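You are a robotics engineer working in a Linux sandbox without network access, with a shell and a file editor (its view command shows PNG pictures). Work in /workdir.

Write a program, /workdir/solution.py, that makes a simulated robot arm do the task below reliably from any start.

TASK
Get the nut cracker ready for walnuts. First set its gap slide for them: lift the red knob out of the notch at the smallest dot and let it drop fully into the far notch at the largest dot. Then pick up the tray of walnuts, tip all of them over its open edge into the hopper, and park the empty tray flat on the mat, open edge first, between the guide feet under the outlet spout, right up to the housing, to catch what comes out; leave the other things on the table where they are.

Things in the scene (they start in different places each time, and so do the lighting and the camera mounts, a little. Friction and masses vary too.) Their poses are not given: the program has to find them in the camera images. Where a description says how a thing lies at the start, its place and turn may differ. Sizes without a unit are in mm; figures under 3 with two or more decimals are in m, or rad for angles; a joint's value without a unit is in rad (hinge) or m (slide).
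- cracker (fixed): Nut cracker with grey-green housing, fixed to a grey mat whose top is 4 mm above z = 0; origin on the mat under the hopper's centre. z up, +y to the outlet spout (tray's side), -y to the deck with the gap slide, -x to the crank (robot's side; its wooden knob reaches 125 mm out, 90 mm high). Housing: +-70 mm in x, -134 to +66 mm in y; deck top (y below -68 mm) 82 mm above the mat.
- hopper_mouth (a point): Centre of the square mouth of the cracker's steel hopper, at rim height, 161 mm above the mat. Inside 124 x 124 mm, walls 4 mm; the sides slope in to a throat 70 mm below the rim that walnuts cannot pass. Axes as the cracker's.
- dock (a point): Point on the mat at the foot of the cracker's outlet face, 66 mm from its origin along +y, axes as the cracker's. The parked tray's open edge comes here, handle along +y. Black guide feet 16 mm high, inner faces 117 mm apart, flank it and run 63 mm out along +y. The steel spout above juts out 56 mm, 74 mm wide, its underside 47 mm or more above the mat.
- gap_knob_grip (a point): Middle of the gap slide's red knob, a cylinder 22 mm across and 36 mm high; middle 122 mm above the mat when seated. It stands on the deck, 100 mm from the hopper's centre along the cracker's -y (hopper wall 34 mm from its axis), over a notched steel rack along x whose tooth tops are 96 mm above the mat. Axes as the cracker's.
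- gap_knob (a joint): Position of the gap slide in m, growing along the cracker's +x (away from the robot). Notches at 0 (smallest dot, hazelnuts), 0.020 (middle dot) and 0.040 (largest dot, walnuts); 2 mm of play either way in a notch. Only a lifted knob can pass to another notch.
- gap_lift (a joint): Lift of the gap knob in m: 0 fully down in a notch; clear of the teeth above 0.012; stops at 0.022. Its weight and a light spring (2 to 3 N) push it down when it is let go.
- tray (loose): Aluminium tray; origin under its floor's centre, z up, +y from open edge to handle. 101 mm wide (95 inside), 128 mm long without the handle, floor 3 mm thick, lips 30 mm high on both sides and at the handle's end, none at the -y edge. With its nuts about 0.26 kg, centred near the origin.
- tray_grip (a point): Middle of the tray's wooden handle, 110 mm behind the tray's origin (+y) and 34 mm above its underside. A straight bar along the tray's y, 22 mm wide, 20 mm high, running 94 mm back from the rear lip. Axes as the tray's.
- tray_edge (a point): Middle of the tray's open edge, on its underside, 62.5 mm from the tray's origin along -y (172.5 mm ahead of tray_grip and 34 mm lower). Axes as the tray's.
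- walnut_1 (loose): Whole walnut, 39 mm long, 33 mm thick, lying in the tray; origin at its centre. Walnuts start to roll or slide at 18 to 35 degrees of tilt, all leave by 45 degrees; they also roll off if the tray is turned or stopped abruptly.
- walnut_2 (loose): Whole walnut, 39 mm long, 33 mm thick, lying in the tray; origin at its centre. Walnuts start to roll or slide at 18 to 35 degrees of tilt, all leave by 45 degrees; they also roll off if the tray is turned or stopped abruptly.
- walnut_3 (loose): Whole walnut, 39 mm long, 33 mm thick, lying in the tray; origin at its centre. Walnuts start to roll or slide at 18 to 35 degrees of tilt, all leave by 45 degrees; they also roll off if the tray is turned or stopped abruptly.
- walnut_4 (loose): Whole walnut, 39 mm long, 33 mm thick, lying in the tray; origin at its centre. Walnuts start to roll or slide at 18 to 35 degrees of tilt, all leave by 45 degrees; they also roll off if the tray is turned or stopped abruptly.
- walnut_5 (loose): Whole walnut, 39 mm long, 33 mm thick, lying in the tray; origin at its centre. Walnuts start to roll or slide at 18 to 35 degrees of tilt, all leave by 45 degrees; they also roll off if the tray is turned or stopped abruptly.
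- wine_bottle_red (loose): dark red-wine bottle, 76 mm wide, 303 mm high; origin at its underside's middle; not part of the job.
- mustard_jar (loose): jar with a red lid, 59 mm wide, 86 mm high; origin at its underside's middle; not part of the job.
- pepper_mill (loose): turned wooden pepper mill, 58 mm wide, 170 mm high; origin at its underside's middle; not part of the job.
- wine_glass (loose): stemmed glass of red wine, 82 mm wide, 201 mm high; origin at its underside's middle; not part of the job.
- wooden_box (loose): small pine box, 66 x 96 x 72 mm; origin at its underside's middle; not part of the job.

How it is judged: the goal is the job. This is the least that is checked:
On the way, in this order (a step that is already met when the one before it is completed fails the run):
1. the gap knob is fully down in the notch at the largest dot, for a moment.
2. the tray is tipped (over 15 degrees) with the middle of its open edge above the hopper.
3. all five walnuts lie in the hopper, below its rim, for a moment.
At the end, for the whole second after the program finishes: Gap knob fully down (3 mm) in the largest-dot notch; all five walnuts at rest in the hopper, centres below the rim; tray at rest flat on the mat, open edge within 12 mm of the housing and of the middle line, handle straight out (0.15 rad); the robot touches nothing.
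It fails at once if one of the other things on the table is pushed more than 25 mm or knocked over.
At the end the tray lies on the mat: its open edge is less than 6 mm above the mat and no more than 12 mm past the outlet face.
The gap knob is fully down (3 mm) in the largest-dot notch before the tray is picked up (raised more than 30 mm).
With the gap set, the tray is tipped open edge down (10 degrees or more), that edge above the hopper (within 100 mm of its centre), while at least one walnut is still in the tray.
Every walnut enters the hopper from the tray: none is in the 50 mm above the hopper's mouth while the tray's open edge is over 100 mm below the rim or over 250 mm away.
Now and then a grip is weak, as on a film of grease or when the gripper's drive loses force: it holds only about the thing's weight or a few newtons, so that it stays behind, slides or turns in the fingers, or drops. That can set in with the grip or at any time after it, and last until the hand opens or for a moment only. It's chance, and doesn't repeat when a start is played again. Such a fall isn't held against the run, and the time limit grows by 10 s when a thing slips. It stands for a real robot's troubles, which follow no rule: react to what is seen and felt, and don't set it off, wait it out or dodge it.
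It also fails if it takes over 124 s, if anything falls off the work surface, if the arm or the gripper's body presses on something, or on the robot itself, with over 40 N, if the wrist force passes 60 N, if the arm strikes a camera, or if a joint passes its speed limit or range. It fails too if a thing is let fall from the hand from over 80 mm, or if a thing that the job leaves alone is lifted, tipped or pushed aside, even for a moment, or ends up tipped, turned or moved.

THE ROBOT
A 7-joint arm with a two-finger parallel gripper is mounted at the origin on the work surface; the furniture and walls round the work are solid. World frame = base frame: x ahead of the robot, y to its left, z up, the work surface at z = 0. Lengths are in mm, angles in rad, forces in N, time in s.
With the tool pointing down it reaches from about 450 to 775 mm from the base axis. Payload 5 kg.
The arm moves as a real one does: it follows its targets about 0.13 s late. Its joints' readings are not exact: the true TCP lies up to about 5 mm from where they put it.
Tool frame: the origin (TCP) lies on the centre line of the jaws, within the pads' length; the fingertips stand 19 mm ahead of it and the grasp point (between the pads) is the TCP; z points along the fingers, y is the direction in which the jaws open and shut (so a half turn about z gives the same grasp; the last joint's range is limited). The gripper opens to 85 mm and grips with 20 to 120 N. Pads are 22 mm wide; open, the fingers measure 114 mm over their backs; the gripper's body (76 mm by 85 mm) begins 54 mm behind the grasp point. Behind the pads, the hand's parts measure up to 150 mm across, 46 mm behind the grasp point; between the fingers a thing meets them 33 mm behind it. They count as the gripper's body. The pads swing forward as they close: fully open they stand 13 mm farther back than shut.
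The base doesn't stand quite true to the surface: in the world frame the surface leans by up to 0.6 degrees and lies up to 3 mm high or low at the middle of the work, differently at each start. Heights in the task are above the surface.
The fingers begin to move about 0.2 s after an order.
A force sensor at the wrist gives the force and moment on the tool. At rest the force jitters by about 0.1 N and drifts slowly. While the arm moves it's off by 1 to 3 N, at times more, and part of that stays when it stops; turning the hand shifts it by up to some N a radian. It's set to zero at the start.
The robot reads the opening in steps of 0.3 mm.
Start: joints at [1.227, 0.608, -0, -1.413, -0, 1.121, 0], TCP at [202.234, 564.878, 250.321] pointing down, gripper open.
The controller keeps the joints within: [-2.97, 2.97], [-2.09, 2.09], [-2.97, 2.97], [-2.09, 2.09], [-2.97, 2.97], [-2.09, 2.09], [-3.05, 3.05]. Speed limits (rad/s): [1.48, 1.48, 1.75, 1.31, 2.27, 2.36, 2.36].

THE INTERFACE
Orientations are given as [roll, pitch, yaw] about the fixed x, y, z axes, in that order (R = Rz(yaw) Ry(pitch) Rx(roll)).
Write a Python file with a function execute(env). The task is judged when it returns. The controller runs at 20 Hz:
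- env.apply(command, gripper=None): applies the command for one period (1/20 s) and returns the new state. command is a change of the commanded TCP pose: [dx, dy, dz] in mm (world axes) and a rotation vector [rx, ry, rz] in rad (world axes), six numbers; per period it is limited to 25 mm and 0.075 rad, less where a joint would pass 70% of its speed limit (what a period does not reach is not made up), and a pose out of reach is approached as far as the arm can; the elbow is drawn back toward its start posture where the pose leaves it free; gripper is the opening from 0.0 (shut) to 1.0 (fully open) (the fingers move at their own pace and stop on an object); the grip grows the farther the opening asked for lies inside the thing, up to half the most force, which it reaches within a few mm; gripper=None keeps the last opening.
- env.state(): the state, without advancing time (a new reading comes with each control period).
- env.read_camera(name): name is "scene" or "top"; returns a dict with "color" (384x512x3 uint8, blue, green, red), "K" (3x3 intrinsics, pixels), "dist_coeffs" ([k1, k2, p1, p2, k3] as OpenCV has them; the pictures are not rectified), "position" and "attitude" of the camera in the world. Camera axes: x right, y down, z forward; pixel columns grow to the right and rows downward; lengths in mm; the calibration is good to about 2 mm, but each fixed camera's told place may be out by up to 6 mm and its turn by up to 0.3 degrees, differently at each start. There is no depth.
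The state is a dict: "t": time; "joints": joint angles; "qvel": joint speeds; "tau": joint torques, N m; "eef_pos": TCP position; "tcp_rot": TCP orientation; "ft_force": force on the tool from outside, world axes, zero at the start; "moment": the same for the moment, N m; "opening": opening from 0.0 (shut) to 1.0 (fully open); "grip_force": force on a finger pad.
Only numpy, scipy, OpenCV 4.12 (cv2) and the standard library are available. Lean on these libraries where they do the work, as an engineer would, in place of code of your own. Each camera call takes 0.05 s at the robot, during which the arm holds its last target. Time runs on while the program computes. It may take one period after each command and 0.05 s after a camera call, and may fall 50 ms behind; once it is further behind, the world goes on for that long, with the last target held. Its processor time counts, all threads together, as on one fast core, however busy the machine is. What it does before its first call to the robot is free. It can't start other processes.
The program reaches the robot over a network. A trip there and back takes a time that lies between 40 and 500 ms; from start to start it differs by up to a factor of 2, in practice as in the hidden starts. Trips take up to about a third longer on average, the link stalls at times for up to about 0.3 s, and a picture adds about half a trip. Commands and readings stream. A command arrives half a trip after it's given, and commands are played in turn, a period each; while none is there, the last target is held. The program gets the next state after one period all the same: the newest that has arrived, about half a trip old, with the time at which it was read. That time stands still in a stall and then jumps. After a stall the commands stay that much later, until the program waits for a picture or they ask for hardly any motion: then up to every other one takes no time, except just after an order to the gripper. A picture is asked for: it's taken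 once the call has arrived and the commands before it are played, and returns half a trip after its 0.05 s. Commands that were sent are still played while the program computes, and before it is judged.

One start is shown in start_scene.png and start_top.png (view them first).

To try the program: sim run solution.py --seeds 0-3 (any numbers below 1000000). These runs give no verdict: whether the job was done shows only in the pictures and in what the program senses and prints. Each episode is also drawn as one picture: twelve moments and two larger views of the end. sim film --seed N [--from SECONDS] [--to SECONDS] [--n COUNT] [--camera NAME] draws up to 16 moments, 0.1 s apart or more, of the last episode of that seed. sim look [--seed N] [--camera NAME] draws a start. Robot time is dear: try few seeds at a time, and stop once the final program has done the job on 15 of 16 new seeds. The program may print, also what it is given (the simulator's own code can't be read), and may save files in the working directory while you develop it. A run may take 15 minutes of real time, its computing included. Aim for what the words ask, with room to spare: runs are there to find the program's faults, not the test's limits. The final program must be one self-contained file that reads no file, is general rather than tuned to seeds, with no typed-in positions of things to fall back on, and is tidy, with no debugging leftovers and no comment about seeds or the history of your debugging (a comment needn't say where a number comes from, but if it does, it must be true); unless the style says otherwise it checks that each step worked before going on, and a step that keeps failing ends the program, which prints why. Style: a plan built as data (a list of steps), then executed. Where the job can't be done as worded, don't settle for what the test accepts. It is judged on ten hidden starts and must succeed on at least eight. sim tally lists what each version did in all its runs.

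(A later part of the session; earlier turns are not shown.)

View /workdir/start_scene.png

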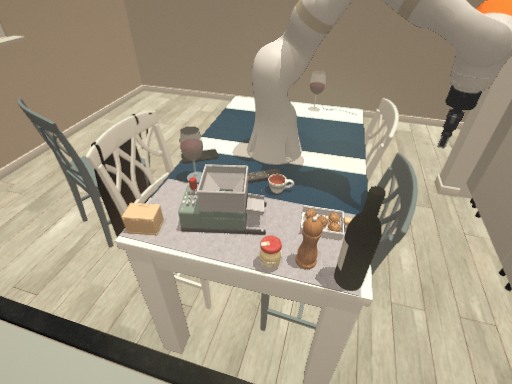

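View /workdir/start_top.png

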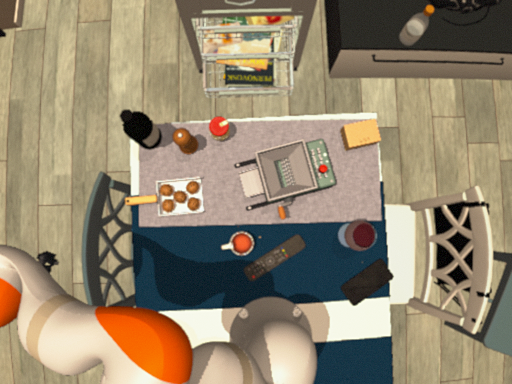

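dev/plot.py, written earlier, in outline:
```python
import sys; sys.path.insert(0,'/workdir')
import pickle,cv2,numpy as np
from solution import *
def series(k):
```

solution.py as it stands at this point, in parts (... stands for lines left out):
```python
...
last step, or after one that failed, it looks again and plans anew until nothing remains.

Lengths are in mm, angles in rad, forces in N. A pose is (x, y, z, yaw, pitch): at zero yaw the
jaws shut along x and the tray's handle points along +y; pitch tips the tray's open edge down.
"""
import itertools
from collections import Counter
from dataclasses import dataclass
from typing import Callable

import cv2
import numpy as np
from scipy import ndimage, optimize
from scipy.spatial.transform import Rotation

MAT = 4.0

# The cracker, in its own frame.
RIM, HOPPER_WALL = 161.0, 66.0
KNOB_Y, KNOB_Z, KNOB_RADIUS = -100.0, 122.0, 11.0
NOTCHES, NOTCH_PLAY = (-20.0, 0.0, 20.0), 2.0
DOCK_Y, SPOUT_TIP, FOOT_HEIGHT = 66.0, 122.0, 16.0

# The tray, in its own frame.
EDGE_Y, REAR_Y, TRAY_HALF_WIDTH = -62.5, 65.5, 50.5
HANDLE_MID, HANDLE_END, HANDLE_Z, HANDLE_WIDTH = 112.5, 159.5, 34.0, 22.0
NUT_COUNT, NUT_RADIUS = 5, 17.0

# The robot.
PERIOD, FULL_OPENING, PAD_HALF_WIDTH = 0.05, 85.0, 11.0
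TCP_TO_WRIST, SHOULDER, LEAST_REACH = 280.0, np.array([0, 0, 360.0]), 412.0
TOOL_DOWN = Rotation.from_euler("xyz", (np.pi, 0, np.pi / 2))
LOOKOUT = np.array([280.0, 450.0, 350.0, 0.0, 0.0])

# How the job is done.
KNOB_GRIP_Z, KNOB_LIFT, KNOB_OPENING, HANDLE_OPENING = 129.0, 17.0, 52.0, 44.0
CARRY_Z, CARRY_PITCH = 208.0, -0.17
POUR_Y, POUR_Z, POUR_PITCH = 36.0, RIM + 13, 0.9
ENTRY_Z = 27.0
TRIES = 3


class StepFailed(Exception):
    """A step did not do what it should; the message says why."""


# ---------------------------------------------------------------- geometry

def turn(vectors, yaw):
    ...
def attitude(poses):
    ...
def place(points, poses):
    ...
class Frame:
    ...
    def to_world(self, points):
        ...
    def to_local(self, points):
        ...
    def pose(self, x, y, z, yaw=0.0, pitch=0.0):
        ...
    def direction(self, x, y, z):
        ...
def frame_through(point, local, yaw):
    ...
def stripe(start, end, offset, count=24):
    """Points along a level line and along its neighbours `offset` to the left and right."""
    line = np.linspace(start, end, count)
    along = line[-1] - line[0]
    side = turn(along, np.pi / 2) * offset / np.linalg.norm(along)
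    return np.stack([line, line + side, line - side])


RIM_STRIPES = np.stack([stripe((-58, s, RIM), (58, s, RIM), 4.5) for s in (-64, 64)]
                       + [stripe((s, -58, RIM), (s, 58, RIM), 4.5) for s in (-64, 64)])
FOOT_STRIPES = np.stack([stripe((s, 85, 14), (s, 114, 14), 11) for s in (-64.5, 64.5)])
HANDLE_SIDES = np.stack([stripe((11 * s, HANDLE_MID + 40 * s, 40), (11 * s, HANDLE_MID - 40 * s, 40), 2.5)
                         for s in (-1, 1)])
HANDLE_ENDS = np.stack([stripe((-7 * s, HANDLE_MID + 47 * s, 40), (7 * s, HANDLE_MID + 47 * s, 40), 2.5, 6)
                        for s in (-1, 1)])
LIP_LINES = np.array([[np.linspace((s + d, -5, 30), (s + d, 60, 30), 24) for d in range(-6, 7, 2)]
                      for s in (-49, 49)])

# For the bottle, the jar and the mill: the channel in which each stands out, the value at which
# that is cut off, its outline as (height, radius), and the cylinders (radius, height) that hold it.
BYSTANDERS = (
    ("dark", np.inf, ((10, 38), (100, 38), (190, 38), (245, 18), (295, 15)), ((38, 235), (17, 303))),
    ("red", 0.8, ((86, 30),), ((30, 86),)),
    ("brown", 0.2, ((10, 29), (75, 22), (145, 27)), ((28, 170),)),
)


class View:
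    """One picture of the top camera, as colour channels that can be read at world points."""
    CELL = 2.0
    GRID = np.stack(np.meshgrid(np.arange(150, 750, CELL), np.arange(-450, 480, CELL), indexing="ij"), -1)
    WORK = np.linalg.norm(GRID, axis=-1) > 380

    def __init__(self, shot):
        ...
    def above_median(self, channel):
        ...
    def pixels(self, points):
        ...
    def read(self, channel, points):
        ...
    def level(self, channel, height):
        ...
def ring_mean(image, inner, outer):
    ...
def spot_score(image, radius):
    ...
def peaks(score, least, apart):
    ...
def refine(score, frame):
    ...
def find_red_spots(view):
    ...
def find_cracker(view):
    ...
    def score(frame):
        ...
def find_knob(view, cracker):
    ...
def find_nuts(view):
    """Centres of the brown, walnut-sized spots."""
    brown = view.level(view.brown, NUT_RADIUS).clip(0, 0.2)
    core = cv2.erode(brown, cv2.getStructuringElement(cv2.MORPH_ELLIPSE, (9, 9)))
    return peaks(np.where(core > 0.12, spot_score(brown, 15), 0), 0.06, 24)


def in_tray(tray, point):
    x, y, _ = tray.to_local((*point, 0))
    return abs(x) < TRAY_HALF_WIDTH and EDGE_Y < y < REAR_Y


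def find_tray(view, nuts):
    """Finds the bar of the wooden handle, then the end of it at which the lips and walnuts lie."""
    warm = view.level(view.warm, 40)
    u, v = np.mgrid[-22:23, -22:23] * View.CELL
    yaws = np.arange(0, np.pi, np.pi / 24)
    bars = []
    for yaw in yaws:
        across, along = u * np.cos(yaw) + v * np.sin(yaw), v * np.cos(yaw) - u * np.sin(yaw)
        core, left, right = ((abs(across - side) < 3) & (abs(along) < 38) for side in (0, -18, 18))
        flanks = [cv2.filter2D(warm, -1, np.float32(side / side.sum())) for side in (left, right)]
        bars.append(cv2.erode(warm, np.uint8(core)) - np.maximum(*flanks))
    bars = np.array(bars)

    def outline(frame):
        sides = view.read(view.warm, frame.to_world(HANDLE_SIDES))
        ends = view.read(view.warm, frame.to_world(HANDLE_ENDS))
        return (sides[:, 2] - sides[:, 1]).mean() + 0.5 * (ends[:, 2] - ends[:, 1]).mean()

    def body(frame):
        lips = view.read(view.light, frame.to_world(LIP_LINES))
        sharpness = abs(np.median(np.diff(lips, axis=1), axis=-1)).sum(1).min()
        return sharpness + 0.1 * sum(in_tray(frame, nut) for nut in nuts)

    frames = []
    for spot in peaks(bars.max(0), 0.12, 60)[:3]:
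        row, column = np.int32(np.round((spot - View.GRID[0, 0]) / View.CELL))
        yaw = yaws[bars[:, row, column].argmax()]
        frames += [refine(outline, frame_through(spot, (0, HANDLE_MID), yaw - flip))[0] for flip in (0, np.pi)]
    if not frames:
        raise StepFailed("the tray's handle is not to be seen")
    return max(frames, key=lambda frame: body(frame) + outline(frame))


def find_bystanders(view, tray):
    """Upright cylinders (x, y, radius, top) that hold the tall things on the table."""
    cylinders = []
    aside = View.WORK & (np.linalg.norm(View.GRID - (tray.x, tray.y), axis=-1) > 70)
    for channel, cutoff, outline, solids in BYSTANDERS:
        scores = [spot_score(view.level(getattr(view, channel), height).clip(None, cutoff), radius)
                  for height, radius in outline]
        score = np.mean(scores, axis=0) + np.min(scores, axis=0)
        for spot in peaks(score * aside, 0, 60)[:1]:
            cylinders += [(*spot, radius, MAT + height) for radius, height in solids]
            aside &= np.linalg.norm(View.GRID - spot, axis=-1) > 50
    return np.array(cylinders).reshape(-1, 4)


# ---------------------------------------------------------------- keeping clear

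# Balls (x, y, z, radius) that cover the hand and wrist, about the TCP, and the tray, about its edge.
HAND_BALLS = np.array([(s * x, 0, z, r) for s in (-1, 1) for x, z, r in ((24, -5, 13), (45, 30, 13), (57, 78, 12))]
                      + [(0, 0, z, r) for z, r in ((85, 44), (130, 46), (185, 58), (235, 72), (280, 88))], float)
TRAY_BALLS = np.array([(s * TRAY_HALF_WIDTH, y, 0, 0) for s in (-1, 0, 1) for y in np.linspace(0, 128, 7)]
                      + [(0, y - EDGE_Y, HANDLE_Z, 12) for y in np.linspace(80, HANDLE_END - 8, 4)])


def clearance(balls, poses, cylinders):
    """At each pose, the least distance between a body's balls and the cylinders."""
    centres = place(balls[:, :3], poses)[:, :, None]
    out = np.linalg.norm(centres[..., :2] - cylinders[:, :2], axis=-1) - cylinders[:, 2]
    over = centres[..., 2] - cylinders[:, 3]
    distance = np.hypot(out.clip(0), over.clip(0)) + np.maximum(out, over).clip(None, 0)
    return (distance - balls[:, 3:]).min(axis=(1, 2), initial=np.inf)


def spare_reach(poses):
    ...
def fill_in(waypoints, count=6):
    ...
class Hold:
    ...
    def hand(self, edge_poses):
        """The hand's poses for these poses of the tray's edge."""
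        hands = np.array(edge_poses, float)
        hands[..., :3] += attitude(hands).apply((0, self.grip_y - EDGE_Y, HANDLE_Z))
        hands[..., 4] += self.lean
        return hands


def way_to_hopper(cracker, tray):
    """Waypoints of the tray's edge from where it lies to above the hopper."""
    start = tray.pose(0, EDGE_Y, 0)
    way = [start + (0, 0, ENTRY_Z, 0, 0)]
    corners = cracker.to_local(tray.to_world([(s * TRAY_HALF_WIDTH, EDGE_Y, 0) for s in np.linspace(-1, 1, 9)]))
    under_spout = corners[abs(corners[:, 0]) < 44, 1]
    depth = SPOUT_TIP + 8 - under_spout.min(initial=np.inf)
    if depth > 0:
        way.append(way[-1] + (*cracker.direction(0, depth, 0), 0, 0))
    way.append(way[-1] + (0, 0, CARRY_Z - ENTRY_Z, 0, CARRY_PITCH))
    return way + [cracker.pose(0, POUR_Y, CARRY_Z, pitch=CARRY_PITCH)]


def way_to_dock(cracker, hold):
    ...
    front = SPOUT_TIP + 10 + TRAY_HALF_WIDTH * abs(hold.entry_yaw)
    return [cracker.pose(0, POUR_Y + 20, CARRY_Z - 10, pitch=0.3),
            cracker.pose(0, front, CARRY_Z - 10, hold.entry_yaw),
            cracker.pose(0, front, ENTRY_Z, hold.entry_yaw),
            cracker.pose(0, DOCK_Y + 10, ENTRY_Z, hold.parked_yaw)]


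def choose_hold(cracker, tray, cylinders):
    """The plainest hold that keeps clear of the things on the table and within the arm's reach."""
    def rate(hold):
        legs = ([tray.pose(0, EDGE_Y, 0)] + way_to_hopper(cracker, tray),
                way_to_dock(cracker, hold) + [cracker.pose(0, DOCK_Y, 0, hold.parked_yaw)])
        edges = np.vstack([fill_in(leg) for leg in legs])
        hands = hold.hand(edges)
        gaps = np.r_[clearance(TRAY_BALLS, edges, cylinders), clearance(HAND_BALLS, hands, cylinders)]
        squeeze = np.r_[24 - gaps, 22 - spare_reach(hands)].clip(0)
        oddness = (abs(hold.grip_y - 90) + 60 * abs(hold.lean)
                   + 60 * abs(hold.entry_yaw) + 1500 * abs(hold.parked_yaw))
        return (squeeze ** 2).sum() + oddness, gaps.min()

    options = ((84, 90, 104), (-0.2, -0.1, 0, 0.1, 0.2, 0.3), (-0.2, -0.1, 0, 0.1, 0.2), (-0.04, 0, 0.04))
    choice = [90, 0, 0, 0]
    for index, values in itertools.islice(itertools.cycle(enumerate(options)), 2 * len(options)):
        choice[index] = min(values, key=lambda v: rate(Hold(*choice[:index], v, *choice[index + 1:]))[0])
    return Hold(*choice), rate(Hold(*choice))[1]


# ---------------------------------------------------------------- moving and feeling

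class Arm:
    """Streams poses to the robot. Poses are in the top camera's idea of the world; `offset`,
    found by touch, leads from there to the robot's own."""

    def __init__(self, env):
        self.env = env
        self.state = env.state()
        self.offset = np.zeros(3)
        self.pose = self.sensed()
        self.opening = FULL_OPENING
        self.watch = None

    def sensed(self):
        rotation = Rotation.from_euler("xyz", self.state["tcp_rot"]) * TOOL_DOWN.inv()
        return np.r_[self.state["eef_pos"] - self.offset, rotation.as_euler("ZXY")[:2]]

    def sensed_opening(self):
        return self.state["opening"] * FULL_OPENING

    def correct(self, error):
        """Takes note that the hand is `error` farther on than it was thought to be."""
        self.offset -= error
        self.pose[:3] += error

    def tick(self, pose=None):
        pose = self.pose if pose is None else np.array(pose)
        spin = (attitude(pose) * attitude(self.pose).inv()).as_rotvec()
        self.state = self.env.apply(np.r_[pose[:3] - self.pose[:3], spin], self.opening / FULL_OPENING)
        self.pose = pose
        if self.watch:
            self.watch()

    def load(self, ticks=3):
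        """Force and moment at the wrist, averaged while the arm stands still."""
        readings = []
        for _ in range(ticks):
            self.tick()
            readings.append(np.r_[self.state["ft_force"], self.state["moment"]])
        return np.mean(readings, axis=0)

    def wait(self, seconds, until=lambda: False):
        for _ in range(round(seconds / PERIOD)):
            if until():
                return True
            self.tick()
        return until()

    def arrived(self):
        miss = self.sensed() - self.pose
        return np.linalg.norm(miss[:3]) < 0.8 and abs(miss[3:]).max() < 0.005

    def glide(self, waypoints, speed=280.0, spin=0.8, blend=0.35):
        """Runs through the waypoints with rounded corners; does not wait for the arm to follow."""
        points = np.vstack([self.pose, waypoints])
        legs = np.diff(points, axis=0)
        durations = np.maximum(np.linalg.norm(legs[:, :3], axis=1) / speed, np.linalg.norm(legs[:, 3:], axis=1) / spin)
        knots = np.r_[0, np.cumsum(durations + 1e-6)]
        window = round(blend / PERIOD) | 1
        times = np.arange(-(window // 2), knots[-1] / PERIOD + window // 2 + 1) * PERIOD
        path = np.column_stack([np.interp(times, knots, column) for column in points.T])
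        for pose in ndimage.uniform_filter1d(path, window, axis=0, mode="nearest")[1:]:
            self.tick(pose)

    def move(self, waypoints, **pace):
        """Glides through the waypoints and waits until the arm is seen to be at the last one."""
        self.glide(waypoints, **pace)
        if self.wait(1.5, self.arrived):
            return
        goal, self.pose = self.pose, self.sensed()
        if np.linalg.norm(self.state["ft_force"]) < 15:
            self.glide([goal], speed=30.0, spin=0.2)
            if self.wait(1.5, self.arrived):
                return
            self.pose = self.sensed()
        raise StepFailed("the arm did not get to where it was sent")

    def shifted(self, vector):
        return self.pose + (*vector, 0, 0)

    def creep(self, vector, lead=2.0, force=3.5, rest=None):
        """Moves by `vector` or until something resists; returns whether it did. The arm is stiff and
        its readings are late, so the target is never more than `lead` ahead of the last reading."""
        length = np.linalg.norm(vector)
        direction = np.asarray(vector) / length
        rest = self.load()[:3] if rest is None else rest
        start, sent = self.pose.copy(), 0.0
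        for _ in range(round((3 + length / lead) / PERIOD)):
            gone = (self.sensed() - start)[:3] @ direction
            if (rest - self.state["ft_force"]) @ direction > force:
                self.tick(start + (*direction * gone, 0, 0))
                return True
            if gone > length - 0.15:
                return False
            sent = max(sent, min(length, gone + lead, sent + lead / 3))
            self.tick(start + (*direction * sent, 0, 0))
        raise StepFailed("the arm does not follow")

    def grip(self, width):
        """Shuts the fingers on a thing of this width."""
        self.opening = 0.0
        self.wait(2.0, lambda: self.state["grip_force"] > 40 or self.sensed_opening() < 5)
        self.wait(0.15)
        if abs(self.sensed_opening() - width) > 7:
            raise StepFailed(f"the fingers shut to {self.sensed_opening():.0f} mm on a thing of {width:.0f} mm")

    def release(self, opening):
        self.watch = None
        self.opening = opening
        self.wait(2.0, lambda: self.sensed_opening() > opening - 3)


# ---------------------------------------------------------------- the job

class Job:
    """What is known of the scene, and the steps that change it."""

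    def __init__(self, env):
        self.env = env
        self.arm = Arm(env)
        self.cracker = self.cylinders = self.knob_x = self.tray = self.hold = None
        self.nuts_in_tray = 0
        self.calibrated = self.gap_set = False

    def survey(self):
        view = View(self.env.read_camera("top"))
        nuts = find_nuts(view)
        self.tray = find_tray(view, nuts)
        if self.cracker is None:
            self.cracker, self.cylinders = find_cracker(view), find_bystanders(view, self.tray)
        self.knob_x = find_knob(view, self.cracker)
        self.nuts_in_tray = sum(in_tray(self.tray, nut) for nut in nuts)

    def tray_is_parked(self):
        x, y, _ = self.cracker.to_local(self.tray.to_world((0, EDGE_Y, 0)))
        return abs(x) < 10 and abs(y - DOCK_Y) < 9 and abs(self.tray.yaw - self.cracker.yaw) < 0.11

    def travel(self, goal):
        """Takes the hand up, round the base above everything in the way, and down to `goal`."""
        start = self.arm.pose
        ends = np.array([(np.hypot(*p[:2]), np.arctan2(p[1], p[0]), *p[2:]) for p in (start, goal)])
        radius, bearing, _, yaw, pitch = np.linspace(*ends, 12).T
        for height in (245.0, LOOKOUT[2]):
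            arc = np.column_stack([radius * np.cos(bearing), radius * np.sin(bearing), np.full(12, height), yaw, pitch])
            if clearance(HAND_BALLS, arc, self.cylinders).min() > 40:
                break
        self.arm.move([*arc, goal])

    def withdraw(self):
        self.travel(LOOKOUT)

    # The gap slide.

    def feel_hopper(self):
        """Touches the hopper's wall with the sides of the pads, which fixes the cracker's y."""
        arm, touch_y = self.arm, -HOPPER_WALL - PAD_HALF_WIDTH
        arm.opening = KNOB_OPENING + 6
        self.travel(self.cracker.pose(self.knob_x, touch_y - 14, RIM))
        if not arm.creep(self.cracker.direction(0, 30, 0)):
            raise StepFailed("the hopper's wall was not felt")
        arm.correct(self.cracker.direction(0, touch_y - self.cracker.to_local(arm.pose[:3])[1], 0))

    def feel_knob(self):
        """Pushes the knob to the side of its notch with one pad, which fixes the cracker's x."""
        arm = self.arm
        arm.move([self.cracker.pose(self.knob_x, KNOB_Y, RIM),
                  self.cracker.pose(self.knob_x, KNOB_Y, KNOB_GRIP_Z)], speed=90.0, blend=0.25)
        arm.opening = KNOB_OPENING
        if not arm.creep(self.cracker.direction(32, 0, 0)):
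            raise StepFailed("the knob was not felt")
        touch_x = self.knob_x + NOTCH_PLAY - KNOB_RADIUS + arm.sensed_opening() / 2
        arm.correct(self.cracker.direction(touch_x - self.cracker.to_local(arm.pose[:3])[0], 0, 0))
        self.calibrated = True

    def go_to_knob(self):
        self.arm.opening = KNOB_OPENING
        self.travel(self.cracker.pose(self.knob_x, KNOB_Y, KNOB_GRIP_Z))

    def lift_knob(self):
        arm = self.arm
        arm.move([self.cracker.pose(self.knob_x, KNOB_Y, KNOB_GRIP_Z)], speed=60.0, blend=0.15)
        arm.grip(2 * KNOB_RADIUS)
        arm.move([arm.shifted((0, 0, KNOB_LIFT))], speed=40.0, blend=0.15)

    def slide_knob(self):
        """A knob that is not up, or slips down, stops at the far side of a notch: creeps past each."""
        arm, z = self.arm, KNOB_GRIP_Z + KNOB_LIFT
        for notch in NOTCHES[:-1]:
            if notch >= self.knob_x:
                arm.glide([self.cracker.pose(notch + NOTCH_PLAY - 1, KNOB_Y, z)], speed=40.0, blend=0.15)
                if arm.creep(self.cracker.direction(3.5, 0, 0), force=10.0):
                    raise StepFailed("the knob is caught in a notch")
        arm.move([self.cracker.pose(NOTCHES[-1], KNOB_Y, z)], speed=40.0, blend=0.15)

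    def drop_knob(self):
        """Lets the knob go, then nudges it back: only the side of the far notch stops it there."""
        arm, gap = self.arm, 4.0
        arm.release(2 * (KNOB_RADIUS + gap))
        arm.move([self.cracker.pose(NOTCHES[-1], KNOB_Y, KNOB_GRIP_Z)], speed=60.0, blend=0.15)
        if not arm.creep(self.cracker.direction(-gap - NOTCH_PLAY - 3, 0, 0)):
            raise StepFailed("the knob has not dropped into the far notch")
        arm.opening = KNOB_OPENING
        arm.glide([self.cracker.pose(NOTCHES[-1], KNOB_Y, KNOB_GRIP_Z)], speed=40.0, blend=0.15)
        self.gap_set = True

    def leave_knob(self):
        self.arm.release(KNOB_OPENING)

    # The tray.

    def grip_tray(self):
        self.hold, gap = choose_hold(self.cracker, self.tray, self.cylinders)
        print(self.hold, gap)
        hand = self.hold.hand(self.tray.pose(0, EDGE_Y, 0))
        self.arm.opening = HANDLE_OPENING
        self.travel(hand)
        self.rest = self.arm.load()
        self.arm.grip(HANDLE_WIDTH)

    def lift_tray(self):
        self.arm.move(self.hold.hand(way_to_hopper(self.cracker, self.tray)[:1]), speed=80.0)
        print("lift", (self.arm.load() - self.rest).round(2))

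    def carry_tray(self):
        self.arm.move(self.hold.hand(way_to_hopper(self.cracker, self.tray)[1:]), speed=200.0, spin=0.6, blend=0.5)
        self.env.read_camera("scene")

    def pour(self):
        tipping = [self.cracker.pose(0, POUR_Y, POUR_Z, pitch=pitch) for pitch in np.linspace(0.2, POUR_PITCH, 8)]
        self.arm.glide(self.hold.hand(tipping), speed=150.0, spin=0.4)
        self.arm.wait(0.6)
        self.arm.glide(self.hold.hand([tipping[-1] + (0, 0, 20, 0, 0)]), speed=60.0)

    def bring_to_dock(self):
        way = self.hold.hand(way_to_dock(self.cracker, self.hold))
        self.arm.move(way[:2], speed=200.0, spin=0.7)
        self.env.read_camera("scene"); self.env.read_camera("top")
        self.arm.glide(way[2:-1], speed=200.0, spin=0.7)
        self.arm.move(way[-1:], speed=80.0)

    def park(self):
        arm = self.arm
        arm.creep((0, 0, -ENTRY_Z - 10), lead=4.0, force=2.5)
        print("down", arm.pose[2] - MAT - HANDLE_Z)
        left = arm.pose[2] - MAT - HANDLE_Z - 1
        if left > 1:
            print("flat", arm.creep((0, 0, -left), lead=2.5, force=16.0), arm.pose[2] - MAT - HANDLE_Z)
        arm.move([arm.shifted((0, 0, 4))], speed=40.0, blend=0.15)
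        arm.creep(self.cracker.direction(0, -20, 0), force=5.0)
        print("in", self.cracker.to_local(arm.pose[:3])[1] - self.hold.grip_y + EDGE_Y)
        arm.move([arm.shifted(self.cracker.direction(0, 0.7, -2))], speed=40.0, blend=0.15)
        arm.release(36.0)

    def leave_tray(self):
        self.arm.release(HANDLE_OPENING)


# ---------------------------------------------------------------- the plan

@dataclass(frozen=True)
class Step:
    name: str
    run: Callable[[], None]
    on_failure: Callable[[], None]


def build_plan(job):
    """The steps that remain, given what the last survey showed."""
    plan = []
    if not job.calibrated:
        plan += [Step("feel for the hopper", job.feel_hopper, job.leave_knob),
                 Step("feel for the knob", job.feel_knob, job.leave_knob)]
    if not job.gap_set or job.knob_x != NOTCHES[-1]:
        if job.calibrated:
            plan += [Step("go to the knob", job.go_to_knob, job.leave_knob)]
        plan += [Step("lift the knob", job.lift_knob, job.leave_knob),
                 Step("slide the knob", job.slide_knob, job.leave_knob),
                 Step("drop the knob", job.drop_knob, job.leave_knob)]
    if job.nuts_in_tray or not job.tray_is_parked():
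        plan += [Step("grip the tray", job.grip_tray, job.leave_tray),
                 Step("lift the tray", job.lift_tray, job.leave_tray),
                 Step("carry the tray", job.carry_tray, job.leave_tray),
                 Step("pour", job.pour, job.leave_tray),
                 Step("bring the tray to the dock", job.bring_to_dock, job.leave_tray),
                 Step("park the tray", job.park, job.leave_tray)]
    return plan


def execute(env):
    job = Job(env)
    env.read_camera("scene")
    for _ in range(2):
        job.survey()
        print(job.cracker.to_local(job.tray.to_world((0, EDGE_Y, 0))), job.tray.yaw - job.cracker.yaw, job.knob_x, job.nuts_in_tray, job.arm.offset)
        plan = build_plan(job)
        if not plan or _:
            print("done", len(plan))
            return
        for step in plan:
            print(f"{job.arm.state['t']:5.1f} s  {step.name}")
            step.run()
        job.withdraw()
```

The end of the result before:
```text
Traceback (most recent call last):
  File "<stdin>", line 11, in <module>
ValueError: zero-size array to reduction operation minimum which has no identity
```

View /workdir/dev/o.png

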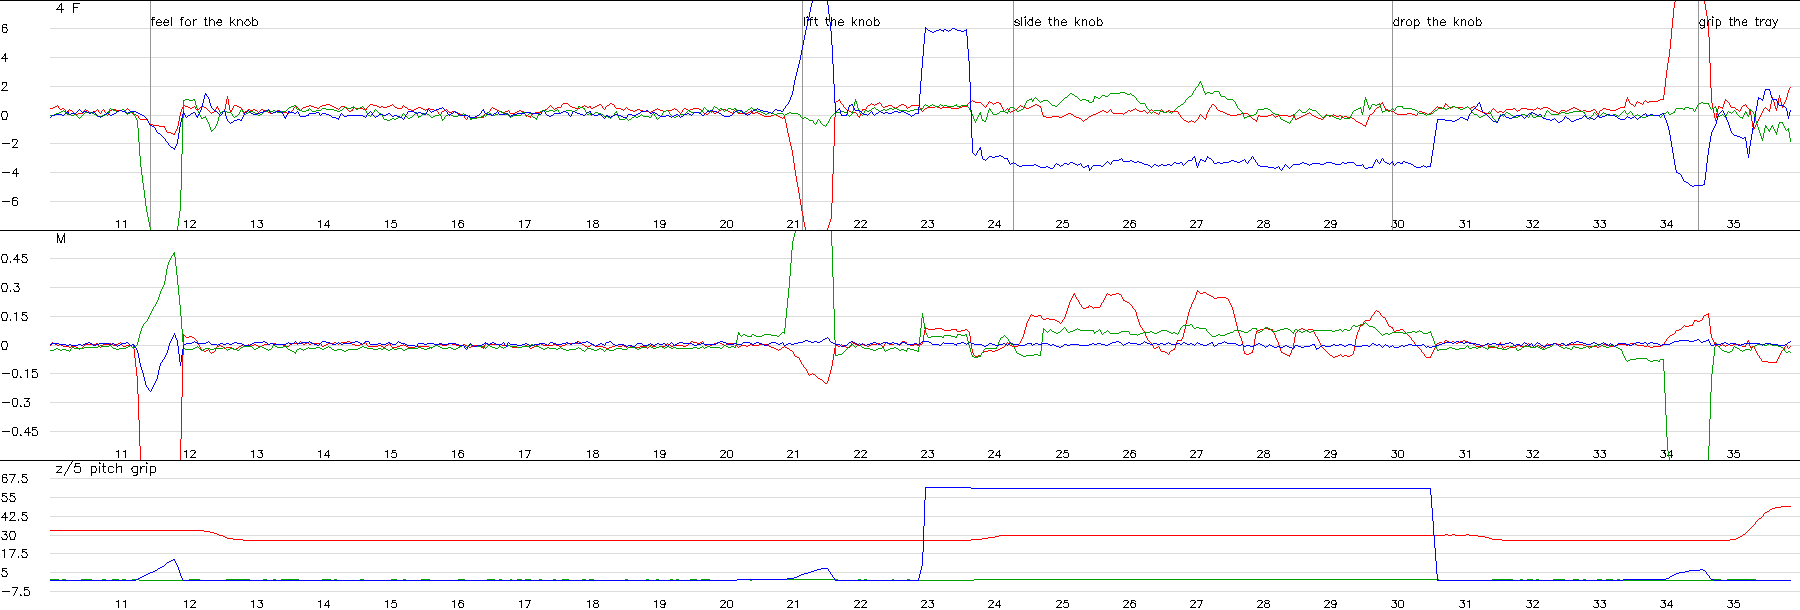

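```bash
cd /workdir/dev; python3 - <<'E'
from plot import *
np.set_printoptions(precision=3,suppress=True,linewidth=200)
for k in range(11):
    d=series(k); ix=lambda s:[i for i,m in d['msgs'] if s in m][0]
    a,b=ix('carry the tray'),ix('  pour'); p=d['yp'][:,1]; M=d['M'][:,0]
    r=M[a:b]-M[a-3:a].mean()+1.5*(np.sin(p[a:b])-np.sin(p[a-1]))
    r=ndimage.median_filter(r,5)
    s,e=ix('slide the knob'),ix('drop the knob'); Fx=d['F'][s:e,0]
    f,g=ix('feel for the knob'),ix('lift the knob')
    h=ix('grip the tray'); pk=ix('park the')
    print(k,'carry resid',r.min().round(3),r.max().round(3),r[-1].round(3),'slide Fx',(Fx-Fx[0]).min().round(1),(Fx-Fx[0]).max().round(1),'Fy',np.abs(d['F'][s:e,1]).max().round(1),'feel peak',np.abs(d['F'][f:g+15,0]).max().round(1),'drop peak',np.abs(d['F'][e:h+15,0]).max().round(1),'gf min',d['gf'][a:pk].min().round(),'op',d['op'][a:pk].min().round(1), 'lift Fz',(d['F'][s,2]-d['F'][g-20,2]).round(1))
    if k in (3,4):
        c=find_cracker(View([p for _,n,p in d['pics'] if n=='top'][0]))
        i=e+np.argmax(d['F'][e:h,0]>3)
        print(np.c_[c.to_local(d['p'][i-8:i+14])[:,0],d['F'][i-8:i+14,0],d['op'][i-8:i+14]].T.round(1))
E
```

```text
0 carry resid -0.017 0.065 0.002 slide Fx -1.5 0.3 Fy 1.6 feel peak 15.5 drop peak 13.3 gf min 59.0 op 21.0 lift Fz -3.2
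1 carry resid 0.001 0.073 0.028 slide Fx -1.4 0.0 Fy 0.9 feel peak 15.5 drop peak 14.4 gf min 59.0 op 21.0 lift Fz -3.9
2 carry resid 0.006 0.082 0.082 slide Fx -1.2 0.4 Fy 2.1 feel peak 14.4 drop peak 13.1 gf min 58.0 op 21.0 lift Fz -3.5
3 carry resid -0.022 0.073 -0.006 slide Fx -1.1 0.3 Fy 4.9 feel peak 15.3 drop peak 13.2 gf min 59.0 op 21.0 lift Fz -3.5
[[19.  18.8 18.7 18.6 18.5 18.4 18.3 18.1 17.9 17.8 17.7 17.6 17.5 17.5 17.4 17.4 17.5 17.6 18.1 19.2 20.6 22. ]
 [ 0.1  0.3  0.6  0.3  0.4  0.3  0.5  1.4  4.1  7.   9.   9.8 11.2 11.9 12.8 13.2 11.3  9.2  1.5 -0.4 -0.2  0.3]
 [29.9 29.9 29.9 29.9 29.9 29.9 29.9 29.9 30.2 30.2 30.2 30.2 30.2 30.2 30.2 30.2 30.2 30.2 30.2 29.9 32.5 39.6]]
4 carry resid -0.03 0.085 -0.01 slide Fx -1.1 0.6 Fy 2.3 feel peak 15.9 drop peak 14.4 gf min 58.0 op 21.0 lift Fz -3.6
[[22.8 22.7 22.7 22.6 22.5 22.4 22.4 22.2 22.  22.  21.8 21.7 21.7 21.6 21.6 21.6 21.5 21.5 21.5 21.5 21.8 22.1]
 [ 0.7  1.   0.9  1.   0.9  1.   1.1  1.1  3.4  4.2  7.8  9.  10.3 11.2 11.3 12.7 13.  13.8 14.4 12.9  6.3  1. ]
 [29.9 29.9 29.9 29.9 29.9 29.9 29.9 29.9 30.2 30.2 30.2 30.2 30.2 30.2 30.2 30.2 30.2 30.2 30.2 30.2 30.2 30.2]]
5 carry resid -0.033 0.067 -0.021 slide Fx -1.2 0.2 Fy 2.1 feel peak 15.9 drop peak 15.2 gf min 58.0 op 21.0 lift Fz -3.0
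6 carry resid -0.037 0.093 0.005 slide Fx -1.7 0.1 Fy 3.1 feel peak 17.4 drop peak 12.8 gf min 59.0 op 21.0 lift Fz -3.3
7 carry resid -0.023 0.086 0.009 slide Fx -1.2 0.4 Fy 3.5 feel peak 15.2 drop peak 12.7 gf min 59.0 op 21.0 lift Fz -3.6
8 carry resid -0.033 0.043 -0.025 slide Fx -1.4 0.3 Fy 1.9 feel peak 15.1 drop peak 15.5 gf min 59.0 op 21.0 lift Fz -3.3
9 carry resid -0.018 0.048 -0.009 slide Fx -1.2 0.3 Fy 2.3 feel peak 16.1 drop peak 14.1 gf min 59.0 op 21.0 lift Fz -3.5
10 carry resid -0.027 0.051 -0.023 slide Fx -0.8 0.6 Fy 1.9 feel peak 16.9 drop peak 13.2 gf min 59.0 op 21.0 lift Fz -3.4
```

```bash
cd /workdir; python3 - <<'E'
s=open('solution.py').read()
def rep(a,b):
    global s
    assert s.count(a)==1,(s.count(a),a); s=s.replace(a,b)
rep('''from dataclasses import dataclass
''','''from dataclasses import dataclass
from functools import partial
''')
rep("DOCK_Y, SPOUT_TIP, FOOT_HEIGHT = 66.0, 122.0, 16.0","DOCK_Y, SPOUT_TIP = 66.0, 122.0")
rep("NUT_COUNT, NUT_RADIUS = 5, 17.0\n","NUT_COUNT, NUT_RADIUS = 5, 17.0\nNUT_PLACES = ((0, 2), (-25, 38), (25, 38), (-25, -30), (25, -30))\n")
rep('''TOOL_DOWN =''','''TCP_TO_SENSOR = 170.0
TOOL_DOWN =''')
rep('''ENTRY_Z = 27.0
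TRIES = 3
''','''ENTRY_Z = 27.0
NUT_GRIP_Z, NUT_DROP_Z, NUT_OPENING = 27.0, 58.0, 58.0
MOST_DROOP = 0.2
TRIES = 3
''')
rep('"""One picture of the top camera, as','"""One camera picture, as')
rep('''def in_tray(''','''def count_in_hopper(view, cracker):
    """How many walnut-sized discs it takes to cover the brown in the hopper."""
    local = cracker.to_local(np.insert(View.GRID, 2, 0, axis=-1))
    brown = np.float32((view.level(view.brown, RIM - 45) > 0.12) & (abs(local[..., :2]).max(-1) < HOPPER_WALL))
    for count in itertools.count():
        share = ring_mean(brown, 0, NUT_RADIUS)
        if share.max() < 0.25:
            return count
        centre = np.mean(View.GRID[share > share.max() - 0.01][:1], axis=0)
        brown[np.linalg.norm(View.GRID - centre, axis=-1) < NUT_RADIUS + 3] = 0


def in_tray(''')
rep('''# ---------------------------------------------------------------- keeping clear
''','''def find_droop(view, hold, hand):
    """How far the held tray has turned, edge down, in the fingers: fits its handle and its lips
    to the scene camera's picture, allowing for that camera's error."""
    near = TRAY_HALF_WIDTH * np.sign(turn(view.shot["position"] - hand[:3], -hand[3])[0])
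    droops = np.arange(-0.1, 1.3, 0.025)
    shifts = turn([(0, y, z) for y in range(-9, 10, 3) for z in range(-12, 13, 2)], hand[3])
    poses = hand + np.outer(droops - hold.lean, (0, 0, 0, 0, 1))

    def along(channel, x, first_y, last_y, z):
        line = np.linspace((x, first_y, z), (x, last_y, z), 12) - (0, hold.grip_y, HANDLE_Z)
        return view.read(channel, place(line, poses)[:, None] + shifts[:, None])

    wood = view.warm.clip(0, 0.3)
    inside, outside = (np.mean([along(wood, 0, hold.grip_y + 20, HANDLE_END - 5, HANDLE_Z + z) for z in (-dz, dz)],
                               axis=(0, -1)) for dz in (9, 23))
    edges = [abs(along(view.light, x, -55, 45, z + 3) - along(view.light, x, -55, 45, z - 3)).clip(0, 0.1).mean(-1)
             for x, z in ((near, 0), (near, 30), (-near, 30))]
    return droops[(inside - outside + sum(edges)).max(1).argmax()]


# ---------------------------------------------------------------- keeping clear
''')
rep('''def clearance(''','''# Cylinders (x, y, radius, top) that hold the cracker, its spout, feet and crank, and the lying tray.
CRACKER_CYLINDERS = ([(x, y, 28, RIM) for x in (-46, -15, 15, 46) for y in (-110, -75, -40, 0, 42)]
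                     + [(x, y, 16, 80) for x in (-23, 0, 23) for y in (82, 108)]
                     + [(x, y, 7, 18) for x in (-64.5, 64.5) for y in range(72, 125, 10)]
                     + [(x, y, 20, 100) for x in (-85, -108) for y in (0, 35)])
TRAY_CYLINDERS = ([(x, y, 10, 30) for x in (-41, 41) for y in range(-55, 60, 14)]
                  + [(x, y, 14, 30) for x in (-20, 0, 20) for y in (-50, 52)]
                  + [(0, y, 12, 44) for y in range(75, 151, 15)])


def standing(frame, cylinders):
    """Cylinders given in a thing's frame, in the world."""
    local = np.array(cylinders, float)
    x, y, top = frame.to_world(local[:, [0, 1, 3]]).T
    return np.column_stack([x, y, local[:, 2], top])


def clearance(''')
a=s.index('def way_to_hopper'); b=s.index('def choose_hold')
s=s[:a]+'''def way_up(cracker, tray):
    """Waypoints of the tray's edge: off the mat, out from under the spout if it is there, and up."""
    way = [tray.pose(0, EDGE_Y, ENTRY_Z)]
    edge = cracker.to_local(tray.to_world([(s * TRAY_HALF_WIDTH, EDGE_Y, 0) for s in np.linspace(-1, 1, 9)]))
    depth = SPOUT_TIP + 8 - edge[abs(edge[:, 0]) < 44, 1].min(initial=np.inf)
    if depth > 0:
        way.append(way[-1] + (*cracker.direction(0, depth, 0), 0, 0))
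    return way + [way[-1] + (0, 0, CARRY_Z - ENTRY_Z, 0, CARRY_PITCH)]


def over_hopper(cracker):
    return cracker.pose(0, POUR_Y, CARRY_Z, pitch=CARRY_PITCH)


def before_spout(cracker, hold, height):
    return cracker.pose(0, SPOUT_TIP + 10 + TRAY_HALF_WIDTH * abs(hold.entry_yaw), height, hold.entry_yaw)


def under_spout(cracker, hold, height):
    return cracker.pose(0, DOCK_Y + 9, height, hold.parked_yaw)


'''+s[b:]
rep('''        legs = ([tray.pose(0, EDGE_Y, 0)] + way_to_hopper(cracker, tray),
                way_to_dock(cracker, hold) + [cracker.pose(0, DOCK_Y, 0, hold.parked_yaw)])
        edges = np.vstack([fill_in(leg) for leg in legs])
''','''        edges = fill_in([tray.pose(0, EDGE_Y, 0), *way_up(cracker, tray), over_hopper(cracker),
                         before_spout(cracker, hold, CARRY_Z), before_spout(cracker, hold, ENTRY_Z),
                         under_spout(cracker, hold, ENTRY_Z), under_spout(cracker, hold, 0)])
''')
rep('''within the arm's reach."""''','''within the arm's reach,
    and the least clearance it leaves."""''')
rep('''        self.glide(waypoints, **pace)
        if self.wait(1.5, self.arrived):''','''        self.glide(waypoints, **pace)
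        if self.wait(3.0, self.arrived):''')
rep("if self.wait(1.5, self.arrived):","if self.wait(3.0, self.arrived):")
rep("force=3.5, rest=None):","force=3.5):")
rep("        rest = self.load()[:3] if rest is None else rest\n","        rest = self.load()[:3]\n")
rep("round((3 + length / lead) / PERIOD)","round((4 + 1.5 * length / lead) / PERIOD)")
rep('''        self.wait(2.0, lambda: self.state["grip_force"] > 40 or self.sensed_opening() < 5)
        self.wait(0.15)
        if abs(self.sensed_opening() - width) > 7:
            raise StepFailed(f"the fingers shut to {self.sensed_opening():.0f} mm on a thing of {width:.0f} mm")
''','''        self.wait(2.5, lambda: self.state["grip_force"] > 40 or self.sensed_opening() < 5)
        self.wait(0.15)
        self.check_grip(width)

    def holds(self, width):
        return abs(self.sensed_opening() - width) < 8

    def check_grip(self, width):
        if not self.holds(width):
            raise StepFailed(f"the fingers are {self.sensed_opening():.0f} mm apart, on a thing of {width:.0f} mm")
        if self.state["grip_force"] < 20:
            raise StepFailed("the grip has lost its force")
''')
rep("self.wait(2.0, lambda: self.sensed_opening() > opening - 3)","""if not self.wait(3.0, lambda: self.sensed_opening() > opening - 3):
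            raise StepFailed("the fingers do not open")""")
a=s.index('class Job:'); b=s.index('    # The gap slide.')
s=s[:a]+'''class Job:
    """What is known of the scene, and the steps that change it."""

    def __init__(self, env):
        self.env = env
        self.arm = Arm(env)
        self.cracker = self.bystanders = self.brown_at_start = None
        self.knob_x = self.tray = None
        self.loaded, self.strays, self.poured = [], [], 0
        self.calibrated = self.gap_set = False
        self.hold = self.unloaded = self.landing = None

    def survey(self):
        """Looks at the table from above; the arm must be out of the way."""
        view = View(self.env.read_camera("top"))
        nuts = find_nuts(view)
        self.tray = find_tray(view, nuts)
        if self.cracker is None:
            self.cracker, self.bystanders = find_cracker(view), find_bystanders(view, self.tray)
            brown = ndimage.binary_dilation(view.level(view.brown, NUT_RADIUS) > 0.1, iterations=3)
            self.brown_at_start = np.array([p for p in View.GRID[brown] if not on_tray(self.tray, p)])
        self.knob_x = find_knob(view, self.cracker)
        self.poured = count_in_hopper(view, self.cracker)
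        self.loaded = [nut for nut in nuts if in_tray(self.tray, nut)]
        self.strays = [nut for nut in nuts if self.is_stray(nut)] if self.poured + len(self.loaded) < NUT_COUNT else []

    def is_stray(self, spot):
        in_hopper = abs(self.cracker.to_local((*spot, 0))[:2]).max() < HOPPER_WALL + 15
        was_there = np.linalg.norm(self.brown_at_start - spot, axis=1).min() < 2 * View.CELL
        return not (in_hopper or was_there or on_tray(self.tray, spot))

    def tray_within(self, sideways, out, yaw):
        """Whether the tray lies this near to its place at the dock."""
        x, y, _ = self.cracker.to_local(self.tray.to_world((0, EDGE_Y, 0)))
        return abs(x) < sideways and abs(y - DOCK_Y) < out and abs(self.tray.yaw - self.cracker.yaw) < yaw

    def travel(self, goal, lowest=245.0):
        """Takes the hand up, round the base above everything in the way, and down to `goal`."""
        ends = [(np.hypot(*p[:2]), np.arctan2(p[1], p[0]), *p[2:]) for p in (self.arm.pose, goal)]
        radius, bearing, z, yaw, pitch = np.linspace(*ends, 12).T
        things = np.vstack([self.bystanders, standing(self.cracker, CRACKER_CYLINDERS)])
        for height in (lowest, 245.0, LOOKOUT[2]):
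            arc = np.column_stack([radius * np.cos(bearing), radius * np.sin(bearing), z.clip(height), yaw, pitch])
            if clearance(HAND_BALLS, arc, things).min() > 40:
                break
        self.arm.move([*arc, goal])

    def withdraw(self):
        self.travel(LOOKOUT)

'''+s[b:]
rep('''def find_tray(''','''def on_tray(tray, point):
    """Whether a point lies in the tray or on its handle."""
    x, y, _ = tray.to_local((*point, 0))
    return in_tray(tray, point) or (abs(x) < HANDLE_WIDTH and 0 < y < HANDLE_END + 10)


def find_tray(''')
rep('''        arm.grip(2 * KNOB_RADIUS)
        arm.move([arm.shifted((0, 0, KNOB_LIFT))], speed=40.0, blend=0.15)
''','''        unloaded = arm.load()
        arm.grip(2 * KNOB_RADIUS)
        arm.move([arm.shifted((0, 0, KNOB_LIFT))], speed=40.0, blend=0.15)
        if (arm.load() - unloaded)[2] > -1.5:
            raise StepFailed("the pull of the knob's spring is not felt")
''')
rep("direction(3.5, 0, 0), force=10.0)","direction(4.0, 0, 0), force=5.0)")
rep('''        arm.release(2 * (KNOB_RADIUS + gap))
''','''        self.gap_set = False
        arm.release(2 * (KNOB_RADIUS + gap))
''')
rep('''    def leave_knob(self):
        self.arm.release(KNOB_OPENING)
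''','''    def leave_knob(self):
        self.arm.release(KNOB_OPENING)

    # Walnuts that were spilt.

    def pick_stray(self, nut):
        """Grips a walnut from above, with the jaws turned the way that has the most room."""
        others = [(*other, NUT_RADIUS + 2, MAT + 2 * NUT_RADIUS) for other in self.strays if other is not nut]
        things = np.vstack([self.bystanders, standing(self.cracker, CRACKER_CYLINDERS),
                            standing(self.tray, TRAY_CYLINDERS), *others])
        grasps = np.array([(*nut, MAT + NUT_GRIP_Z, yaw, 0) for yaw in np.linspace(-1.8, 1.0, 15)])
        room = clearance(np.vstack([HAND_BALLS, OPEN_PAD_BALLS]), grasps, things)
        if room.max() < 0 or spare_reach(grasps[0]) < 3:
            raise StepFailed("a spilt walnut lies where the hand cannot get at it")
        self.arm.opening = NUT_OPENING
        self.travel(grasps[(room.clip(None, 15) - abs(grasps[:, 3])).argmax()], lowest=115.0)
        self.arm.grip(2 * NUT_RADIUS + 2)
        self.strays = [other for other in self.strays if other is not nut]

    def load_stray(self):
        """Lets the walnut go just above the emptiest place in the tray."""
        drops = np.array([self.tray.pose(x, y, NUT_DROP_Z) for x, y in NUT_PLACES])
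        things = np.vstack([self.bystanders, standing(self.cracker, CRACKER_CYLINDERS)])
        drops = drops[(clearance(HAND_BALLS, drops, things) > 8) & (spare_reach(drops) > 3)]
        if not len(drops):
            raise StepFailed("the hand cannot get above the tray")
        drop = max(drops, key=lambda p: min([np.linalg.norm(p[:2] - nut) for nut in self.loaded], default=0))
        self.travel(drop, lowest=115.0)
        self.arm.check_grip(2 * NUT_RADIUS + 2)
        self.arm.release(NUT_OPENING - 10)
        self.loaded.append(drop[:2])

    def leave_stray(self):
        self.arm.release(NUT_OPENING)
''')
rep('''TRAY_BALLS =''','''OPEN_PAD_BALLS = np.array([(s * (NUT_OPENING / 2 + 4), y, -10, 7) for s in (-1, 1) for y in (-6, 6)])
TRAY_BALLS =''')
a=s.index('    # The tray.\n')
s=s[:a]+'''    # The tray.

    def grip_tray(self):
        self.hold, room = choose_hold(self.cracker, self.tray, self.bystanders)
        if room < -10:
            raise StepFailed("something that must be left alone stands in the tray's way")
        self.landing = self.tray.pose(0, EDGE_Y, 0)
        self.arm.opening = HANDLE_OPENING
        self.travel(self.hold.hand(self.landing))
        self.unloaded = self.arm.load()
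        self.arm.grip(HANDLE_WIDTH)
        self.arm.watch = partial(self.arm.check_grip, HANDLE_WIDTH)

    def tipping_moment(self, moment):
        """The part of a moment at the wrist that tips the tray's edge down, in N m."""
        return turn(moment, -self.arm.sensed()[3])[0]

    def lift_tray(self):
        """Lifts the tray a little; its whole weight must then hang out ahead of the fingers."""
        self.arm.move(self.hold.hand(way_up(self.cracker, self.tray)[:1]), speed=80.0)
        load = self.arm.load() - self.unloaded
        if self.tipping_moment(load[3:]) - load[2] * np.sin(self.hold.lean) * TCP_TO_SENSOR / 1000 < 0.07:
            raise StepFailed("the tray has not come up with the hand")

    def carry_tray(self, goal):
        """Takes the tray up and to `goal`, tipped back, and stops if its moment falls away."""
        arm, recent = self.arm, []

        def watch():
            arm.check_grip(HANDLE_WIDTH)
            recent.append(self.tipping_moment(arm.state["moment"]) + MOMENT_PER_PITCH * np.sin(arm.sensed()[4]))
            if np.median(recent[-5:]) < np.median(recent[:5]) - 0.09:
                raise StepFailed("the tray has turned in the fingers")

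        arm.watch = watch
        arm.glide(self.hold.hand(way_up(self.cracker, self.tray)[1:] + [goal]), speed=200.0, spin=0.6, blend=0.5)
        arm.watch = partial(arm.check_grip, HANDLE_WIDTH)

    def pour(self):
        """Tips the tray about its edge, then raises the edge clear of the heap."""
        self.landing = self.cracker.pose(0, SPOUT_TIP + 20, 0, self.hold.entry_yaw)
        tipping = [self.cracker.pose(0, POUR_Y, POUR_Z, pitch=pitch) for pitch in np.linspace(0.2, POUR_PITCH, 8)]
        self.arm.glide(self.hold.hand(tipping), speed=150.0, spin=0.4)
        self.arm.wait(0.6)
        self.arm.glide(self.hold.hand([tipping[-1] + (0, 0, 20, 0, 0)]), speed=60.0)
        self.arm.glide(self.hold.hand([self.cracker.pose(0, POUR_Y + 20, CARRY_Z, pitch=0.3),
                                       before_spout(self.cracker, self.hold, CARRY_Z)]), speed=200.0, spin=0.7)

    def droop(self):
        self.arm.move([self.arm.pose], blend=0)
        return find_droop(View(self.env.read_camera("scene")), self.hold, self.arm.pose)

    def bring_tray_down(self):
        self.landing = self.cracker.pose(0, SPOUT_TIP + 20, 0, self.hold.entry_yaw)
        droop = self.droop()
        if droop > MOST_DROOP:
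            raise StepFailed(f"the tray has turned {np.degrees(droop):.0f} degrees in the fingers")
        self.arm.glide(self.hold.hand([before_spout(self.cracker, self.hold, ENTRY_Z)]), speed=200.0)

    def lower_tray(self):
        """Lowers the tray the last bit. A drooping edge lands first, and the mat turns it level."""
        for height, lead in ((7.0, 7.0), (2.0, 2.0)):
            drop = self.arm.pose[2] - (MAT + HANDLE_Z + height)
            if drop > 0.5 and self.arm.creep((0, 0, -drop), lead, force=16.0):
                break

    def park_tray(self):
        """Brings the tray in above the guide feet, lowers it between them and pushes it home."""
        arm = self.arm
        arm.move(self.hold.hand([under_spout(self.cracker, self.hold, ENTRY_Z)]), speed=80.0)
        self.lower_tray()
        if arm.pose[2] > MAT + HANDLE_Z + 10:
            raise StepFailed("the tray has come down on something")
        arm.move([arm.shifted((0, 0, 3))], speed=40.0, blend=0.15)
        if not arm.creep(self.cracker.direction(0, -18, 0), force=5.0):
            raise StepFailed("the housing was not felt")
        arm.move([arm.shifted(self.cracker.direction(0, 0.7, -2))], speed=40.0, blend=0.15)
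        arm.release(HANDLE_WIDTH + 14)

    def put_tray_down(self):
        """Lays the tray flat on the mat, however it hangs, and lets go so that it can be gripped afresh."""
        arm, hold = self.arm, self.hold
        arm.watch = None
        if hold and arm.holds(HANDLE_WIDTH) and arm.pose[2] > MAT + HANDLE_Z + ENTRY_Z + 10:
            above = hold.hand(self.landing + (0, 0, CARRY_Z, 0, 0))
            arm.glide([arm.shifted((0, 0, max(0, above[2] - arm.pose[2]))), above], speed=150.0, spin=0.6)
            pitches = np.arange(max(self.droop(), 0.01), 0, -0.25)
            swing = hold.hand([self.landing + (0, 0, 5, 0, pitch) for pitch in (*pitches, 0)])
            swing[:, 4] = hold.lean
            swing[:, 2] = swing[:, 2].clip(MAT + HANDLE_Z + 15)
            arm.move([(*swing[0, :2], *above[2:]), swing[0] + (0, 0, 20, 0, 0)], speed=150.0)
            for pose in swing:
                step = (pose - arm.pose)[:3]
                if np.linalg.norm(step) > 1 and arm.holds(HANDLE_WIDTH) and arm.creep(step, lead=12.0, force=20.0):
                    break
        if hold and arm.holds(HANDLE_WIDTH):
            self.lower_tray()
        arm.release(HANDLE_OPENING)


# ---------------------------------------------------------------- the plan

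@dataclass(frozen=True)
class Step:
    name: str
    run: Callable[[], None]
    make_safe: Callable[[], None]


def build_plan(job):
    """The steps that remain, given what the last survey showed."""
    knob, strays, tray = [], [], []
    if not job.gap_set or job.knob_x != NOTCHES[-1]:
        knob = [("go to the knob", job.go_to_knob)] if job.calibrated else [
            ("feel for the hopper", job.feel_hopper),
            ("feel for the knob", job.feel_knob)]
        knob += [("lift the knob", job.lift_knob),
                 ("slide the knob", job.slide_knob),
                 ("drop the knob", job.drop_knob)]
    for nut in job.strays:
        strays += [("pick up a spilt walnut", partial(job.pick_stray, nut)),
                   ("put it into the tray", job.load_stray)]
    if job.loaded or job.strays:
        tray = [("carry the tray to the hopper", lambda: job.carry_tray(over_hopper(job.cracker))),
                ("pour", job.pour),
                ("bring the tray down", job.bring_tray_down)]
    elif not job.tray_within(sideways=12, out=100, yaw=0.2):
        tray = [("carry the tray to the spout", lambda: job.carry_tray(before_spout(job.cracker, job.hold, CARRY_Z))),
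                ("bring the tray down", job.bring_tray_down)]
    if tray or not job.tray_within(sideways=9, out=7, yaw=0.1):
        tray = [("grip the tray", job.grip_tray),
                ("lift the tray", job.lift_tray),
                *tray,
                ("park the tray", job.park_tray)]
    groups = ((knob, job.leave_knob), (strays, job.leave_stray), (tray, job.put_tray_down))
    return [Step(name, run, make_safe) for steps, make_safe in groups for name, run in steps]


def run_plan(job, plan):
    """Runs the steps in turn; returns the name of the one that failed, if any, and why."""
    for step in plan:
        print(f"{job.arm.state['t']:5.1f} s  {step.name}")
        try:
            step.run()
        except StepFailed as why:
            print(f"{job.arm.state['t']:5.1f} s  failed: {why}")
            step.make_safe()
            return step.name, why
    return "check the result", "the job is still not done"


def work(job):
    setbacks = Counter()
    job.survey()
    while plan := build_plan(job):
        name, why = run_plan(job, plan)
        job.withdraw()
        job.survey()
        setbacks[name] += 1
        if setbacks[name] >= TRIES and build_plan(job):
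            raise StepFailed(f"'{name}' failed {TRIES} times: {why}")
    if job.poured < NUT_COUNT:
        raise StepFailed(f"only {job.poured} walnuts can be made out in the hopper, and none elsewhere")


def execute(env):
    try:
        work(Job(env))
        print("Done: the gap is set, the walnuts are in the hopper and the tray is parked.")
    except StepFailed as why:
        print(f"Stopped: {why}.")
'''
rep("TCP_TO_SENSOR = 170.0\n","TCP_TO_SENSOR = 170.0\nMOMENT_PER_PITCH = 1.5  # N m that the weight of hand and tray puts on the wrist per sine of pitch\n")
rep("np.mean(View.GRID[share > share.max() - 0.01][:1], axis=0)","View.GRID[np.unravel_index(share.argmax(), share.shape)]")
open('solution.py','w').write(s)
E
cat > dev/t4.py <<'E'
from plot import *
import re
for k in sys.argv[1:]:
    d=series(k); P=d['pics']; tops=[p for _,n,p in P if n=='top']; c=find_cracker(View(tops[0])); v=View(tops[-1])
    out=[count_in_hopper(View(tops[0]),c),count_in_hopper(v,c)]
    H=[m for _,m in d['msgs'] if m.startswith('Hold')]
    if H:
        h=eval(H[0][:H[0].index(')')+1]); off=np.array(re.findall(r'\[([^\]]*)\]',d['msgs'][-2][1])[-1].split(),float)
        for i,n,p in P:
            if n=='scene' and i>0: out.append(round(find_droop(View(p),h,np.r_[d['p'][i-1]-off,d['yp'][i-1,:2]]),3))
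        out.append([m for _,m in d['msgs'] if m.startswith('down')])
    print(k,out)
E
cd dev; time python3 t4.py 0 1 2 3 4 5 6 7 8 9 10
```

```text
0 [0, 6, ['down 18.233281219743816']]
1 [0, 5, ['down 7.159807124044669']]
2 [0, 5, ['down 7.226877250175676']]
3 [0, 6, np.float64(-0.025), np.float64(0.075), ['down 5.7784713728014125']]
4 [0, 6, np.float64(-0.0), np.float64(0.075), ['down 7.515522919632609']]
5 [0, 7, np.float64(-0.0), np.float64(0.075), ['down 3.6246588091795786']]
6 [0, 5, np.float64(0.1), np.float64(0.175), ['down 19.733440749924704']]
7 [0, 5, np.float64(-0.0), np.float64(0.05), ['down 3.6370721389668788']]
8 [0, 5, np.float64(0.025), np.float64(0.075), ['down 9.64193810866184']]
9 [0, 6, np.float64(-0.0), np.float64(0.05), ['down 5.004713605319623']]
10 [0, 6, np.float64(0.025), np.float64(0.05), ['down 4.983571907468445']]

real	0m4.971s
user	0m5.208s
sys	0m0.426s
```

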